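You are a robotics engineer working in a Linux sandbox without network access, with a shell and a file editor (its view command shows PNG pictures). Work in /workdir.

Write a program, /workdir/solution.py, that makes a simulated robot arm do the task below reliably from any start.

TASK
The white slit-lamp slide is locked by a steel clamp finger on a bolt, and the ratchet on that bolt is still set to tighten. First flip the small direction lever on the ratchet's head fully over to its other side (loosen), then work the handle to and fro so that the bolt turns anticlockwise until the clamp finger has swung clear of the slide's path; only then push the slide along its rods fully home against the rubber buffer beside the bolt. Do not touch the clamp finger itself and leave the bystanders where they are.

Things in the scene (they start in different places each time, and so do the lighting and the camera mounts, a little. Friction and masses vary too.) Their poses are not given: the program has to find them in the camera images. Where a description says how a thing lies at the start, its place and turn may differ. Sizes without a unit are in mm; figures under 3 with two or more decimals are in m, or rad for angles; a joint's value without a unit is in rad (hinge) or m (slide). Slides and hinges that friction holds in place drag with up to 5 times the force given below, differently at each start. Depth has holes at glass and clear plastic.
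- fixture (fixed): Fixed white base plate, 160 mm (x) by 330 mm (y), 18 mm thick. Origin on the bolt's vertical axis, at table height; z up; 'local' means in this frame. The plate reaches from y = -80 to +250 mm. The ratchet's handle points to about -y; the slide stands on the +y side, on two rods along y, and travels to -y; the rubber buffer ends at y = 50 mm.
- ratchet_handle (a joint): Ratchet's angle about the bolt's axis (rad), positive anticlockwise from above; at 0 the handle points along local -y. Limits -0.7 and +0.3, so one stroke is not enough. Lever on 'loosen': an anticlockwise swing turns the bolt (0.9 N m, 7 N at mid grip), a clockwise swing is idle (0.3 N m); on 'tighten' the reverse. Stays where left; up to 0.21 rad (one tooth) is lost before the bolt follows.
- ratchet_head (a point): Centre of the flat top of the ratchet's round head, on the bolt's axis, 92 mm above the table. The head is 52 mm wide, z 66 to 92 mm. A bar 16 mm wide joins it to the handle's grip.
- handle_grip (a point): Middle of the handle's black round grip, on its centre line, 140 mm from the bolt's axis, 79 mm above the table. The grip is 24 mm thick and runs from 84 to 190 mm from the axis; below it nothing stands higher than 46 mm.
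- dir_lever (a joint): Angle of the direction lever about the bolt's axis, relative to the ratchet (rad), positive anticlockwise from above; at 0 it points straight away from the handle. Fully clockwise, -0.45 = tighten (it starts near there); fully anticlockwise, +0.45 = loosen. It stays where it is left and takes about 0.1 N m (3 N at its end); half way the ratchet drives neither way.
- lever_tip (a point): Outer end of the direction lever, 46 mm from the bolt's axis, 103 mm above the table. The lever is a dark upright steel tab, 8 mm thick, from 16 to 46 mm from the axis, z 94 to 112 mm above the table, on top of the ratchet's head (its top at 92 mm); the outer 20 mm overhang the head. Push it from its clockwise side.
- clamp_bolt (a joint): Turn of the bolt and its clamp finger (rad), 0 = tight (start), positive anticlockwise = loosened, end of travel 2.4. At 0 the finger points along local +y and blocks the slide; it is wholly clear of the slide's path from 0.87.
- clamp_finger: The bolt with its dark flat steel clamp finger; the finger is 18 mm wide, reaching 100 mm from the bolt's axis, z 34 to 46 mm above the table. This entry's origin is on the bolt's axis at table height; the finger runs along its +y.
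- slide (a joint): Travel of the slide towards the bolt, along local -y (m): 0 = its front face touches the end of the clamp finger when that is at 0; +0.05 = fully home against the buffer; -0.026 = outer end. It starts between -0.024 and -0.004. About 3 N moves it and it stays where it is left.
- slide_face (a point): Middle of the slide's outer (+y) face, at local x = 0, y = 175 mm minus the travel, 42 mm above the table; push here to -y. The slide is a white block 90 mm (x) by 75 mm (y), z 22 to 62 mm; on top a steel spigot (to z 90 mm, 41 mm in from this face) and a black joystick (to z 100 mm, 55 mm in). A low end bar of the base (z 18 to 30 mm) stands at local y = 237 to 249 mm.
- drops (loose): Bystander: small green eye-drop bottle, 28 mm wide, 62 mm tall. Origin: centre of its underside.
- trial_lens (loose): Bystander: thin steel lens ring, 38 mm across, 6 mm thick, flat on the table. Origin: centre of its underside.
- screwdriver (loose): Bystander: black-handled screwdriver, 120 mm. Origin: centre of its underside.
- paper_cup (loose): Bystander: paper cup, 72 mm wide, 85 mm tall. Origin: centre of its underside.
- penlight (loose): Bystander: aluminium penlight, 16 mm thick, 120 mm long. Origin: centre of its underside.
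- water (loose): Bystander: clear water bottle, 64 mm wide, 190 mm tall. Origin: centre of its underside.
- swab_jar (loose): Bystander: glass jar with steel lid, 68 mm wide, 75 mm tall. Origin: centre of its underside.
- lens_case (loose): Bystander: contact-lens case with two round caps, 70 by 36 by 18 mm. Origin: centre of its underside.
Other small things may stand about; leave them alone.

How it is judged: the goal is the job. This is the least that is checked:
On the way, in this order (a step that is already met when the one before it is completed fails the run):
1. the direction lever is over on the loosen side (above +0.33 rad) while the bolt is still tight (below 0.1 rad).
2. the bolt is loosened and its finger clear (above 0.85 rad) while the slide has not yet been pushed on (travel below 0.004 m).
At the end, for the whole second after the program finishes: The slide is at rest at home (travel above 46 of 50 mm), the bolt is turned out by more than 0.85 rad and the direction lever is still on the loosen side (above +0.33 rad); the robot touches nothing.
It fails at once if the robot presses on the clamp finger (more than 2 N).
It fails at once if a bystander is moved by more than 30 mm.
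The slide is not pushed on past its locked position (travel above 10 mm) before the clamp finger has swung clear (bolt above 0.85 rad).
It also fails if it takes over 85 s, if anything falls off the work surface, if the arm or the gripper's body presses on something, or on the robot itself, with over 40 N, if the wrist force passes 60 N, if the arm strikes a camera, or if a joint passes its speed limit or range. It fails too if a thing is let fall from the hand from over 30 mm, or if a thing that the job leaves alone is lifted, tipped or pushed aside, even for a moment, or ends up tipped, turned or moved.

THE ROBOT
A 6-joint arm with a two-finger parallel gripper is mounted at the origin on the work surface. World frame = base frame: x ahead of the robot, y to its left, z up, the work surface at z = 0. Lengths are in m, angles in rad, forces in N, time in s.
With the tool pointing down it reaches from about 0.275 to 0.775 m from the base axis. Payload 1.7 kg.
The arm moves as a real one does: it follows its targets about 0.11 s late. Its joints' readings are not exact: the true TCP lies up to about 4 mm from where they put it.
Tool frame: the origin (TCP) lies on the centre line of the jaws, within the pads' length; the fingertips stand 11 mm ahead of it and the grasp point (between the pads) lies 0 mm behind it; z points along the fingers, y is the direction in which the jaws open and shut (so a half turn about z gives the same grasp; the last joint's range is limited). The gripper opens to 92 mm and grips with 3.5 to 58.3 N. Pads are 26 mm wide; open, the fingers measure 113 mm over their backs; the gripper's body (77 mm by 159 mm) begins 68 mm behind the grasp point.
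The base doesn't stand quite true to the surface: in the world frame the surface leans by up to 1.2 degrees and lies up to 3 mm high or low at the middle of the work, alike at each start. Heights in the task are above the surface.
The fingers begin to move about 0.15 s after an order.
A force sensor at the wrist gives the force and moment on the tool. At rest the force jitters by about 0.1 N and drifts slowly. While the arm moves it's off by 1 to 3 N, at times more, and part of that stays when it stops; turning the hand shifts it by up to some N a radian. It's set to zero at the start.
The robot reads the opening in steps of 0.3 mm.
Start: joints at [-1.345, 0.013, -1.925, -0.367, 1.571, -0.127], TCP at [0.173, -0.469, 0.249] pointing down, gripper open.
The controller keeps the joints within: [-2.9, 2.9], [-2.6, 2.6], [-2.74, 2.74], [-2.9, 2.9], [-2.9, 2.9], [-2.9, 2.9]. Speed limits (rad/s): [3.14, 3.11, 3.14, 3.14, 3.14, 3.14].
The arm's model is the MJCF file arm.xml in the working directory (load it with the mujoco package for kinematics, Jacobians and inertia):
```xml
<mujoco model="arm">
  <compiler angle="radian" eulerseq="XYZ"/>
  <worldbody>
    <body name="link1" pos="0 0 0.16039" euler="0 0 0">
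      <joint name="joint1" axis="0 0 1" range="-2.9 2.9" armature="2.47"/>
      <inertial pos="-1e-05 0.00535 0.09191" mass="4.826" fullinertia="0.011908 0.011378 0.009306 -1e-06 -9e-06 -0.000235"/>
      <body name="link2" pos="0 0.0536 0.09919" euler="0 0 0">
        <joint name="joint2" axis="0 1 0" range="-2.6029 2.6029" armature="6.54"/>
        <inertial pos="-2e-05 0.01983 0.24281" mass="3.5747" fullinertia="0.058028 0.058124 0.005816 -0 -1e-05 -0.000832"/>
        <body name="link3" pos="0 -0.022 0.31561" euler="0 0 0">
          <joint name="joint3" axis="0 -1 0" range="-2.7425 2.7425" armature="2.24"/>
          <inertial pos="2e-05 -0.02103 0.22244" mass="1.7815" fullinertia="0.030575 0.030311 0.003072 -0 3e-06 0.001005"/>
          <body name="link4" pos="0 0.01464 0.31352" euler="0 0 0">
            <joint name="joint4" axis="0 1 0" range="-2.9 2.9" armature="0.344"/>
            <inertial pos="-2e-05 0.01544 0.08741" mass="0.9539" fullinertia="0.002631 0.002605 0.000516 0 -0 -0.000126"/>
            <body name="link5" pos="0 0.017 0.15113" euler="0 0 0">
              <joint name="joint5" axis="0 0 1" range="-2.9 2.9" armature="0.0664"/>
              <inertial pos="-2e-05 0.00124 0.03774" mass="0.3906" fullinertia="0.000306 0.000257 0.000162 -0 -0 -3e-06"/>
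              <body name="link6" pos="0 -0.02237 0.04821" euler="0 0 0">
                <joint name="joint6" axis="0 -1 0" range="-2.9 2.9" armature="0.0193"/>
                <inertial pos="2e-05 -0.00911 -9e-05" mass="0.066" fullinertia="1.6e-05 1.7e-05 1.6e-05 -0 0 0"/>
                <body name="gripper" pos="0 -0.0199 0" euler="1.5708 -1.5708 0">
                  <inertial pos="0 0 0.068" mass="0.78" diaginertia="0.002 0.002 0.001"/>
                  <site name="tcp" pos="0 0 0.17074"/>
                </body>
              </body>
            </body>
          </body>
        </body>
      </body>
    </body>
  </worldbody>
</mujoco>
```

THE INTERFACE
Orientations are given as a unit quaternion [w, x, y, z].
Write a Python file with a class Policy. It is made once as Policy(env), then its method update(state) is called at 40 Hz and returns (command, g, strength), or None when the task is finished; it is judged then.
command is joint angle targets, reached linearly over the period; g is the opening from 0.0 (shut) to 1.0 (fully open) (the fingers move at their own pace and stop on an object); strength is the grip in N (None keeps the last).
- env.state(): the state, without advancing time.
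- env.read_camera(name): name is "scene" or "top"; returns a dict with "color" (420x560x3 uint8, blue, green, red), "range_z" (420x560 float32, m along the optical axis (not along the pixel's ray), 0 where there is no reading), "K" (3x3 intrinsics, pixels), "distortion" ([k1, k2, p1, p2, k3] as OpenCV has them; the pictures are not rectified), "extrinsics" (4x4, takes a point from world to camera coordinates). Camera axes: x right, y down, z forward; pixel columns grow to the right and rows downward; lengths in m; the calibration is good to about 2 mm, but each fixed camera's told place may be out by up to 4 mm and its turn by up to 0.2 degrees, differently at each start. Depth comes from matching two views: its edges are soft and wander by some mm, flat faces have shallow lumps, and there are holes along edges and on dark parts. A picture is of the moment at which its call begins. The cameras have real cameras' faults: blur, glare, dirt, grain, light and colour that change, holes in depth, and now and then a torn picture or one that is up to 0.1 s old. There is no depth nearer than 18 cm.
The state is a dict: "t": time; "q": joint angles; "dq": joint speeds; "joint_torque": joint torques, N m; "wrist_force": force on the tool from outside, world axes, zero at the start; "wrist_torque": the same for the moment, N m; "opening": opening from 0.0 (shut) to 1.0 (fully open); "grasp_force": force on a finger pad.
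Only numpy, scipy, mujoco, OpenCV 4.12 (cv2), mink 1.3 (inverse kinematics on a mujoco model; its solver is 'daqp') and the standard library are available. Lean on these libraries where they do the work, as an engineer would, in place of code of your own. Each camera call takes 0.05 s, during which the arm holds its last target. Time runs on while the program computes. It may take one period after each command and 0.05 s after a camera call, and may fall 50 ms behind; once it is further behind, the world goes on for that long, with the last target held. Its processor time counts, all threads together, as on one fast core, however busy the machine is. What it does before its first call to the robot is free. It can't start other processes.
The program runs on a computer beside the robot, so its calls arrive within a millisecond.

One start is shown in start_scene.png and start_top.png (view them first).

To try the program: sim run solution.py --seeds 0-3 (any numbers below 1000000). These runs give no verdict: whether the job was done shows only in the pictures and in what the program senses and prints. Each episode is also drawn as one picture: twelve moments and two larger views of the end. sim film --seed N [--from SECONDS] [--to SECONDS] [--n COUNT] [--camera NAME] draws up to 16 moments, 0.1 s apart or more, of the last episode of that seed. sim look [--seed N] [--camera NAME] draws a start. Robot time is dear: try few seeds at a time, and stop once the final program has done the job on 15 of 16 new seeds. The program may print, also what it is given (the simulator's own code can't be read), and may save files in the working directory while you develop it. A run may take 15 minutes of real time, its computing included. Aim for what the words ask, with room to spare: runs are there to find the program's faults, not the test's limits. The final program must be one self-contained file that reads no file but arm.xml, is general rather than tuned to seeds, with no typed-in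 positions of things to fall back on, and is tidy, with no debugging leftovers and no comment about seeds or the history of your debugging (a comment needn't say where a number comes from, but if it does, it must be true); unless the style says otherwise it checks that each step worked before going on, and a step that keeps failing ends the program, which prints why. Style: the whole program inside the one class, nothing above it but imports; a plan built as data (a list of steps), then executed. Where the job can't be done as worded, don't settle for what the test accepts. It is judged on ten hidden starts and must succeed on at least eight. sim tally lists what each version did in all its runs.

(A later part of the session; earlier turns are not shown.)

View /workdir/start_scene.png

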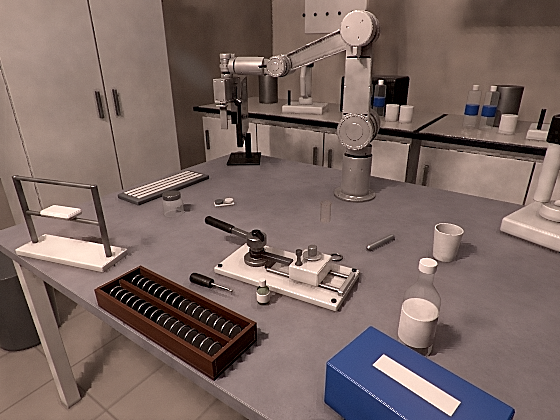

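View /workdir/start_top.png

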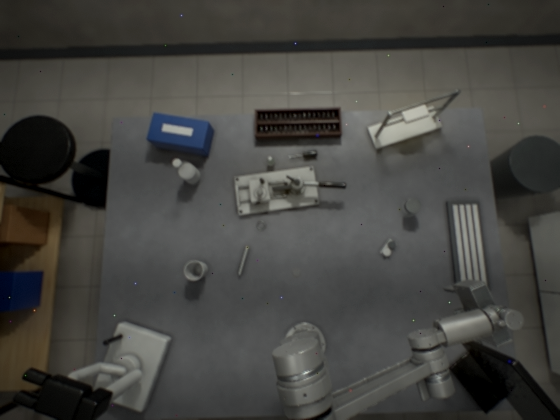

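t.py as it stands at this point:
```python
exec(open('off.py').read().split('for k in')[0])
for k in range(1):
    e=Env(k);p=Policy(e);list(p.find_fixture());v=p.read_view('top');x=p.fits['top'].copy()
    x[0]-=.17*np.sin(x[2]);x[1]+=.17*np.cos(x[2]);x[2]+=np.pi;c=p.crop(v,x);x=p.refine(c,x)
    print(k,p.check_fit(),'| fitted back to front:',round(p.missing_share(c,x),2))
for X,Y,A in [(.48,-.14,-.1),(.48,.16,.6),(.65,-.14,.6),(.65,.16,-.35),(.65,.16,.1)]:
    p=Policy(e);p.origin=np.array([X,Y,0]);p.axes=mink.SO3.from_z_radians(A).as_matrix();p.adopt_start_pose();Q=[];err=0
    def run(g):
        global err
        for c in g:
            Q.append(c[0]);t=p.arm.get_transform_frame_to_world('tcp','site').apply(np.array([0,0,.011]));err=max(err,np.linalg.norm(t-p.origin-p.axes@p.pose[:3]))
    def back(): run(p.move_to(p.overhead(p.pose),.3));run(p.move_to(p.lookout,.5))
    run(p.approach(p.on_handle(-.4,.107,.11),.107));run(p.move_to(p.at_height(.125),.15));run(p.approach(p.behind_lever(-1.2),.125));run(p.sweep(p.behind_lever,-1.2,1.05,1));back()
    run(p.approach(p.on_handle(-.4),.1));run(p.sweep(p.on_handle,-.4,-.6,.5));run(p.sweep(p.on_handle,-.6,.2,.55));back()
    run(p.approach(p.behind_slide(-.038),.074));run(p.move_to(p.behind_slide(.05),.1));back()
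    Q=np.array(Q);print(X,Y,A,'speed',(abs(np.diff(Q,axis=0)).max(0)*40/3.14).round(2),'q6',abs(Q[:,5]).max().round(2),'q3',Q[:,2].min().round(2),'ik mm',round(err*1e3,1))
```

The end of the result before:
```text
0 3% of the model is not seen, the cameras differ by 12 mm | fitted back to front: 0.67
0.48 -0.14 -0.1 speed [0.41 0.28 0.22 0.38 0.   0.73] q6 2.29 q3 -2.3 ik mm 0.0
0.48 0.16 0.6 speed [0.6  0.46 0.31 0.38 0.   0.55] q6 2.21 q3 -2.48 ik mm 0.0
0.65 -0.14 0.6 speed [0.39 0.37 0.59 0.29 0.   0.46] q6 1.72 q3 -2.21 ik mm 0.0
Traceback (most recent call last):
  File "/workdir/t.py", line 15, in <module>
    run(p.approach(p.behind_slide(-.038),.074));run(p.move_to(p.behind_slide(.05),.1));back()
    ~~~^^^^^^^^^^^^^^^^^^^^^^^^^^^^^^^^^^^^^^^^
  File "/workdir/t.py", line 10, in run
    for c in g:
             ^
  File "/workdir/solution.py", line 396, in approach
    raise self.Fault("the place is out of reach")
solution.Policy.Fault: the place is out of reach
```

```bash
cd /workdir; sed -i 's/(.65,.16,-.35)/(.65,.16,-.28)/' t.py; python t.py | tail -2 && sim run solution.py --seeds 200-207
```

```text
0.65 0.16 -0.28 speed [0.38 0.39 0.63 0.27 0.   0.41] q6 2.32 q3 -2.24 ik mm 0.0
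0.65 0.16 0.1 speed [0.35 0.33 0.5  0.27 0.   0.45] q6 2.72 q3 -2.29 ik mm 0.0
seed 200: ran (57.0 s, 3.0 s of it while the program computed)
  peaks (forces smoothed over 0.04 s; joint_speed as a share of its limit): {'wrist_N': 35.52, 'joint_speed': 0.46}
  printed:
    1.9 s, find the fixture: ok, 5% of the model is not seen, the cameras differ by 5 mm
    7.4 s, feel the ratchet's height: ok
    19.5 s, flip the lever: ok, lever seen at +0.38 rad
    42.2 s, ratchet the finger clear: ok, bolt seen at 1.43 rad
    55.7 s, push the slide home: ok, slide seen at 50 mm
    55.7 s, confirm the bolt and the lever: ok, bolt seen at 1.43 rad, lever seen at +0.42 rad
    Done.
seed 201: ran (53.75 s, 3.35 s of it while the program computed)
  peaks (forces smoothed over 0.04 s; joint_speed as a share of its limit): {'wrist_N': 30.65, 'joint_speed': 0.46}
  printed:
    2.2 s, find the fixture: ok, 4% of the model is not seen, the cameras differ by 1 mm
    6.9 s, feel the ratchet's height: ok
    18.8 s, flip the lever: ok, lever seen at +0.46 rad
    39.4 s, ratchet the finger clear: ok, bolt seen at 1.45 rad
    52.5 s, push the slide home: ok, slide seen at 50 mm
    52.5 s, confirm the bolt and the lever: ok, bolt seen at 1.45 rad, lever seen at +0.46 rad
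    Done.
seed 202: ran (49.2 s, 3.2 s of it while the program computed)
  peaks (forces smoothed over 0.04 s; joint_speed as a share of its limit): {'wrist_N': 27.18, 'joint_speed': 0.67}
  printed:
    2.2 s, find the fixture: ok, 2% of the model is not seen, the cameras differ by 6 mm
    6.2 s, feel the ratchet's height: ok
    16.4 s, flip the lever: ok, lever seen at +0.48 rad
    36.3 s, ratchet the finger clear: ok, bolt seen at 1.63 rad
    47.9 s, push the slide home: ok, slide seen at 50 mm
    47.9 s, confirm the bolt and the lever: ok, bolt seen at 1.63 rad, lever seen at +0.54 rad
    Done.
seed 203: ran (51.16 s, 3.31 s of it while the program computed)
  peaks (forces smoothed over 0.04 s; joint_speed as a share of its limit): {'wrist_N': 23.38, 'joint_speed': 0.56}
  printed:
    2.2 s, find the fixture: ok, 3% of the model is not seen, the cameras differ by 8 mm
    6.5 s, feel the ratchet's height: ok
    16.7 s, flip the lever: ok, lever seen at +0.48 rad
    37.3 s, ratchet the finger clear: ok, bolt seen at 1.63 rad
    49.9 s, push the slide home: ok, slide seen at 51 mm
    49.9 s, confirm the bolt and the lever: ok, bolt seen at 1.63 rad, lever seen at +0.44 rad
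    Done.
seed 204: ran (55.88 s, 2.68 s of it while the program computed)
  peaks (forces smoothed over 0.04 s; joint_speed as a share of its limit): {'wrist_N': 32.63, 'joint_speed': 0.43}
  printed:
    1.7 s, find the fixture: ok, 5% of the model is not seen, the cameras differ by 5 mm
    6.6 s, feel the ratchet's height: ok
    18.4 s, flip the lever: ok, lever seen at +0.38 rad
    41.2 s, ratchet the finger clear: ok, bolt seen at 1.65 rad
    54.6 s, push the slide home: ok, slide seen at 49 mm
    54.6 s, confirm the bolt and the lever: ok, bolt seen at 1.65 rad, lever seen at +0.40 rad
    Done.
seed 205: ran (57.39 s, 2.72 s of it while the program computed)
  peaks (forces smoothed over 0.04 s; joint_speed as a share of its limit): {'wrist_N': 36.08, 'joint_speed': 0.47}
  printed:
    2.0 s, find the fixture: ok, 3% of the model is not seen, the cameras differ by 4 mm
    7.6 s, feel the ratchet's height: ok
    19.2 s, flip the lever: ok, lever seen at +0.50 rad
    42.1 s, ratchet the finger clear: ok, bolt seen at 1.65 rad
    56.1 s, push the slide home: ok, slide seen at 50 mm
    56.1 s, confirm the bolt and the lever: ok, bolt seen at 1.65 rad, lever seen at +0.52 rad
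    Done.
seed 206: ran (50.32 s, 2.32 s of it while the program computed)
  peaks (forces smoothed over 0.04 s; joint_speed as a share of its limit): {'wrist_N': 31.24, 'joint_speed': 0.46}
  printed:
    1.4 s, find the fixture: ok, 3% of the model is not seen, the cameras differ by 5 mm
    5.9 s, feel the ratchet's height: ok
    16.4 s, flip the lever: ok, lever seen at +0.54 rad
    36.8 s, ratchet the finger clear: ok, bolt seen at 1.40 rad
    49.0 s, push the slide home: ok, slide seen at 49 mm
    49.0 s, confirm the bolt and the lever: ok, bolt seen at 1.40 rad, lever seen at +0.46 rad
    Done.
seed 207: ran (51.4 s, 2.8 s of it while the program computed)
  peaks (forces smoothed over 0.04 s; joint_speed as a share of its limit): {'wrist_N': 30.69, 'joint_speed': 0.5}
  printed:
    1.7 s, find the fixture: ok, 4% of the model is not seen, the cameras differ by 2 mm
    6.6 s, feel the ratchet's height: ok
    17.1 s, flip the lever: ok, lever seen at +0.40 rad
    37.2 s, ratchet the finger clear: ok, bolt seen at 1.40 rad
    50.1 s, push the slide home: ok, slide seen at 50 mm
    50.1 s, confirm the bolt and the lever: ok, bolt seen at 1.40 rad, lever seen at +0.46 rad
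    Done.
seed 200 drawn, picture: /workdir/pics/film_34_200.png
seed 201 drawn, picture: /workdir/pics/film_34_201.png
seed 202 drawn, picture: /workdir/pics/film_34_202.png
seed 203 drawn, picture: /workdir/pics/film_34_203.png
seed 204 drawn, picture: /workdir/pics/film_34_204.png
seed 205 drawn, picture: /workdir/pics/film_34_205.png
seed 206 drawn, picture: /workdir/pics/film_34_206.png
seed 207 drawn, picture: /workdir/pics/film_34_207.png
8 run
```

```bash
cd /workdir; sim run solution.py --seeds 208-215 | grep -v -e drawn -e "height: ok"; python - <<'E'
import cv2,glob,numpy as np
ims=[]
for s in range(200,216):
    im=cv2.imread(glob.glob(f'pics/film_*_{s}.png')[0])
    a=cv2.resize(im[60:225,40:300],(390,248));b=cv2.resize(im[510:675,940:1200],(390,248));c=cv2.resize(im[800:990,130:470],(444,248))
    r=np.hstack([a,b,c]);cv2.putText(r,str(s),(5,20),0,.7,(0,255,255),2);ims.append(r)
for i in range(2): cv2.imwrite(f'pics/end{i}.png',np.vstack(ims[i*8:i*8+8]))
E
sim tally solution.py
```

View /workdir/pics/end0.png

View /workdir/pics/end1.png

```text
seed 208: ran (58.29 s, 3.02 s of it while the program computed)
  peaks (forces smoothed over 0.04 s; joint_speed as a share of its limit): {'wrist_N': 31.26, 'joint_speed': 0.47}
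  printed:
    1.7 s, find the fixture: ok, 2% of the model is not seen, the cameras differ by 6 mm
    19.6 s, flip the lever: ok, lever seen at +0.52 rad
    42.8 s, ratchet the finger clear: ok, bolt seen at 1.47 rad
    57.0 s, push the slide home: ok, slide seen at 50 mm
    57.0 s, confirm the bolt and the lever: ok, bolt seen at 1.47 rad, lever seen at +0.52 rad
    Done.
seed 209: ran (50.78 s, 2.98 s of it while the program computed)
  peaks (forces smoothed over 0.04 s; joint_speed as a share of its limit): {'wrist_N': 31.83, 'joint_speed': 0.65}
  printed:
    1.9 s, find the fixture: ok, 2% of the model is not seen, the cameras differ by 8 mm
    17.1 s, flip the lever: ok, lever seen at +0.44 rad
    37.4 s, ratchet the finger clear: ok, bolt seen at 1.68 rad
    49.5 s, push the slide home: ok, slide seen at 50 mm
    49.5 s, confirm the bolt and the lever: ok, bolt seen at 1.68 rad, lever seen at +0.46 rad
    Done.
seed 210: ran (57.42 s, 2.92 s of it while the program computed)
  peaks (forces smoothed over 0.04 s; joint_speed as a share of its limit): {'wrist_N': 33.87, 'joint_speed': 0.44}
  printed:
    1.9 s, find the fixture: ok, 6% of the model is not seen, the cameras differ by 8 mm
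    19.1 s, flip the lever: ok, lever seen at +0.44 rad
    42.2 s, ratchet the finger clear: ok, bolt seen at 1.65 rad
    56.1 s, push the slide home: ok, slide seen at 49 mm
    56.1 s, confirm the bolt and the lever: ok, bolt seen at 1.65 rad, lever seen at +0.40 rad
    Done.
seed 211: ran (54.45 s, 2.33 s of it while the program computed)
  peaks (forces smoothed over 0.04 s; joint_speed as a share of its limit): {'wrist_N': 32.51, 'joint_speed': 0.45}
  printed:
    1.7 s, find the fixture: ok, 2% of the model is not seen, the cameras differ by 3 mm
    18.0 s, flip the lever: ok, lever seen at +0.50 rad
    40.5 s, ratchet the finger clear: ok, bolt seen at 1.63 rad
    53.1 s, push the slide home: ok, slide seen at 52 mm
    53.1 s, confirm the bolt and the lever: ok, bolt seen at 1.65 rad, lever seen at +0.46 rad
    Done.
seed 212: ran (57.01 s, 2.78 s of it while the program computed)
  peaks (forces smoothed over 0.04 s; joint_speed as a share of its limit): {'wrist_N': 31.56, 'joint_speed': 0.46}
  printed:
    1.6 s, find the fixture: ok, 4% of the model is not seen, the cameras differ by 5 mm
    19.3 s, flip the lever: ok, lever seen at +0.48 rad
    42.1 s, ratchet the finger clear: ok, bolt seen at 1.65 rad
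    55.7 s, push the slide home: ok, slide seen at 50 mm
    55.7 s, confirm the bolt and the lever: ok, bolt seen at 1.63 rad, lever seen at +0.42 rad
    Done.
seed 213: ran (51.86 s, 2.81 s of it while the program computed)
  peaks (forces smoothed over 0.04 s; joint_speed as a share of its limit): {'wrist_N': 32.48, 'joint_speed': 0.46}
  printed:
    1.8 s, find the fixture: ok, 5% of the model is not seen, the cameras differ by 6 mm
    16.8 s, flip the lever: ok, lever seen at +0.58 rad
    37.9 s, ratchet the finger clear: ok, bolt seen at 1.60 rad
    50.6 s, push the slide home: ok, slide seen at 49 mm
    50.6 s, confirm the bolt and the lever: ok, bolt seen at 1.60 rad, lever seen at +0.48 rad
    Done.
seed 214: ran (50.04 s, 2.49 s of it while the program computed)
  peaks (forces smoothed over 0.04 s; joint_speed as a share of its limit): {'wrist_N': 26.39, 'joint_speed': 0.47}
  printed:
    1.6 s, find the fixture: ok, 3% of the model is not seen, the cameras differ by 2 mm
    16.7 s, flip the lever: ok, lever seen at +0.48 rad
    36.9 s, ratchet the finger clear: ok, bolt seen at 1.43 rad
    48.7 s, push the slide home: ok, slide seen at 48 mm
    48.7 s, confirm the bolt and the lever: ok, bolt seen at 1.43 rad, lever seen at +0.54 rad
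    Done.
seed 215: ran (52.64 s, 3.67 s of it while the program computed)
  peaks (forces smoothed over 0.04 s; joint_speed as a share of its limit): {'wrist_N': 22.82, 'joint_speed': 0.48}
  printed:
    1.8 s, find the fixture: ok, 4% of the model is not seen, the cameras differ by 4 mm
    16.6 s, flip the lever: ok, lever seen at +0.44 rad
    38.0 s, ratchet the finger clear: ok, bolt seen at 1.45 rad
    51.3 s, push the slide home: ok, slide seen at 51 mm
    51.3 s, confirm the bolt and the lever: ok, bolt seen at 1.43 rad, lever seen at +0.40 rad
    Done.
8 run
version 1, grab.py: 2 runs, on seeds 0-1; peak wrist force 0 N, highest fall 0 mm, largest shift of a thing to be left alone 0 mm
version 2, grab.py: 10 runs, on seeds 2-11; peak wrist force 0 N, highest fall 0 mm, largest shift of a thing to be left alone 0 mm
version 3, dev.py: 2 runs, on seeds 0-1; peak wrist force 48 N, highest fall 0 mm, largest shift of a thing to be left alone 0 mm
version 4, ea.py: 1 runs, on seeds 1; peak wrist force 20 N, highest fall 0 mm, largest shift of a thing to be left alone 0 mm
version 5, eb.py: 1 runs, on seeds 1; peak wrist force 20 N, highest fall 0 mm, largest shift of a thing to be left alone 0 mm
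version 6, dev.py: 4 runs, on seeds 2-5; peak wrist force 32 N, highest fall 0 mm, largest shift of a thing to be left alone 0 mm
version 7, ea.py: 1 runs, on seeds 2; peak wrist force 32 N, highest fall 0 mm, largest shift of a thing to be left alone 0 mm
version 8, solution.py: 5 runs, on seeds 8,100-103; peak wrist force 33 N, highest fall 0 mm, largest shift of a thing to be left alone 0 mm
version 9, solution.py as it stands: 16 runs, on seeds 200-215; peak wrist force 36 N, highest fall 0 mm, largest shift of a thing to be left alone 0 mm
```

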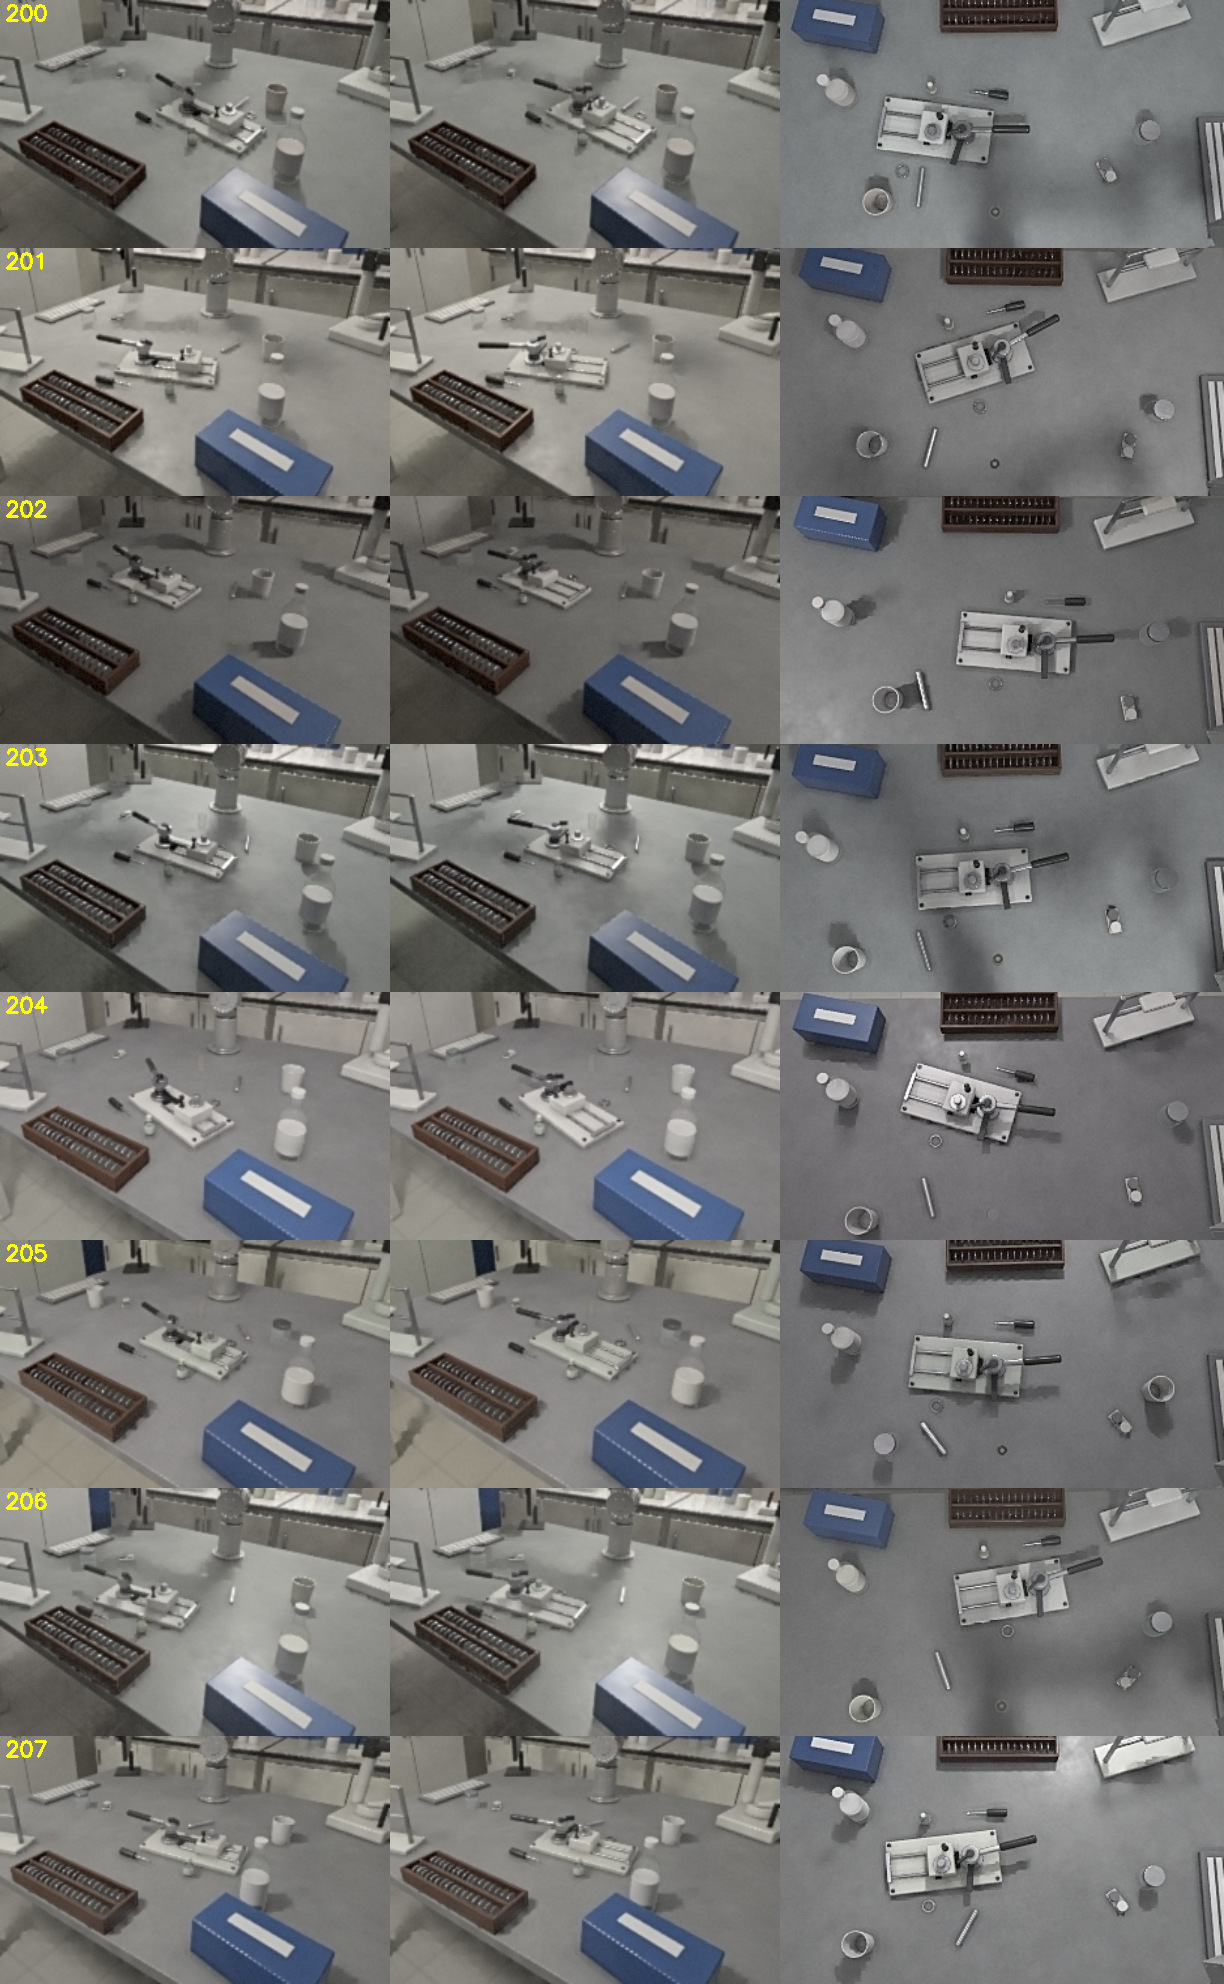

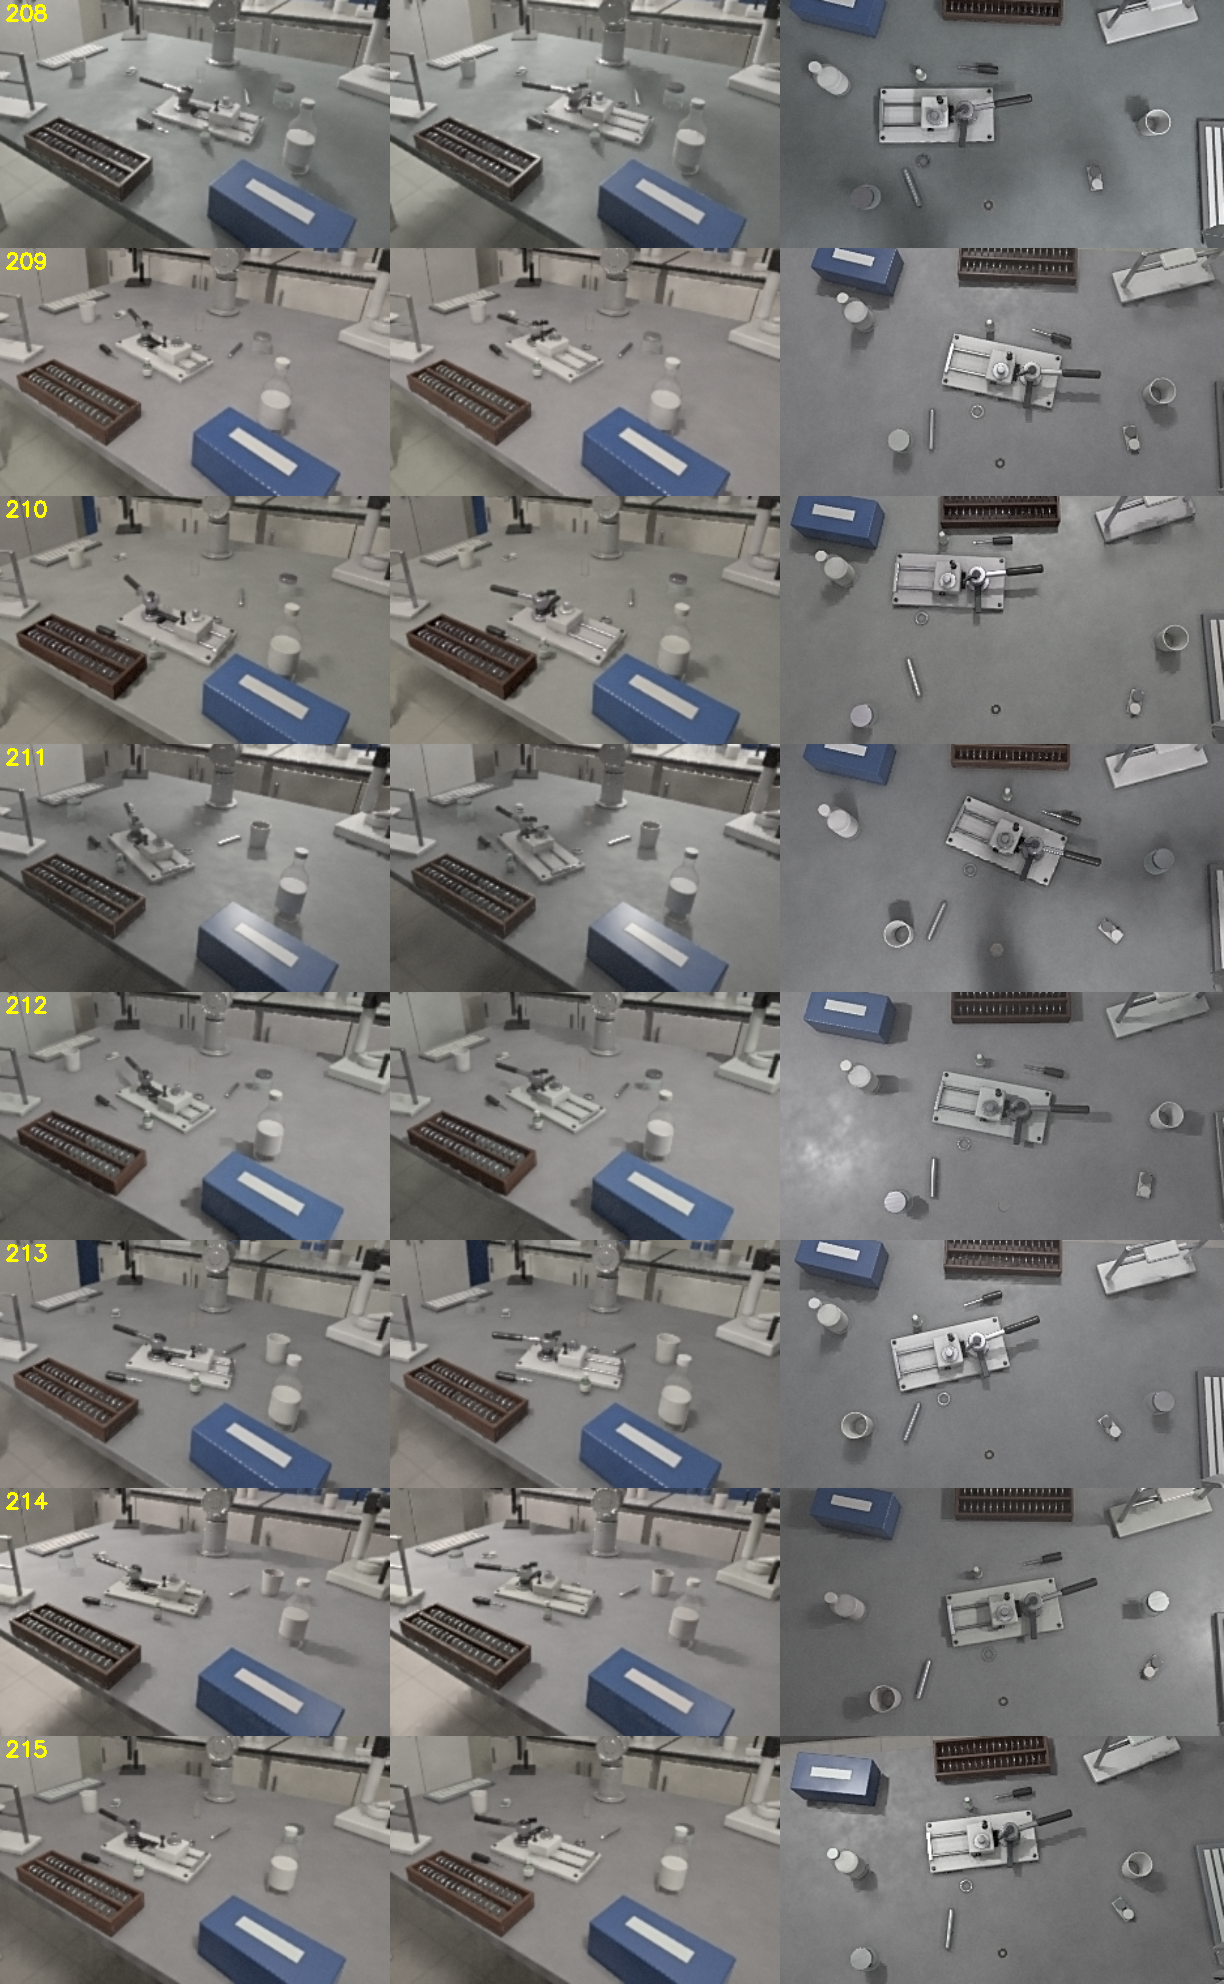

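```bash
cd /workdir; rm -rf dev.py ea.py eb.py grab.py off.py p2.py per.py pl.py t.py v.py v2.py tail.txt logs data __pycache__; ls; sim tally solution.py | tail -1
```

```text
arm.xml
pics
solution.py
start_scene.png
start_top.png
version 9, solution.py as it stands: 16 runs, on seeds 200-215; peak wrist force 36 N, highest fall 0 mm, largest shift of a thing to be left alone 0 mm
```

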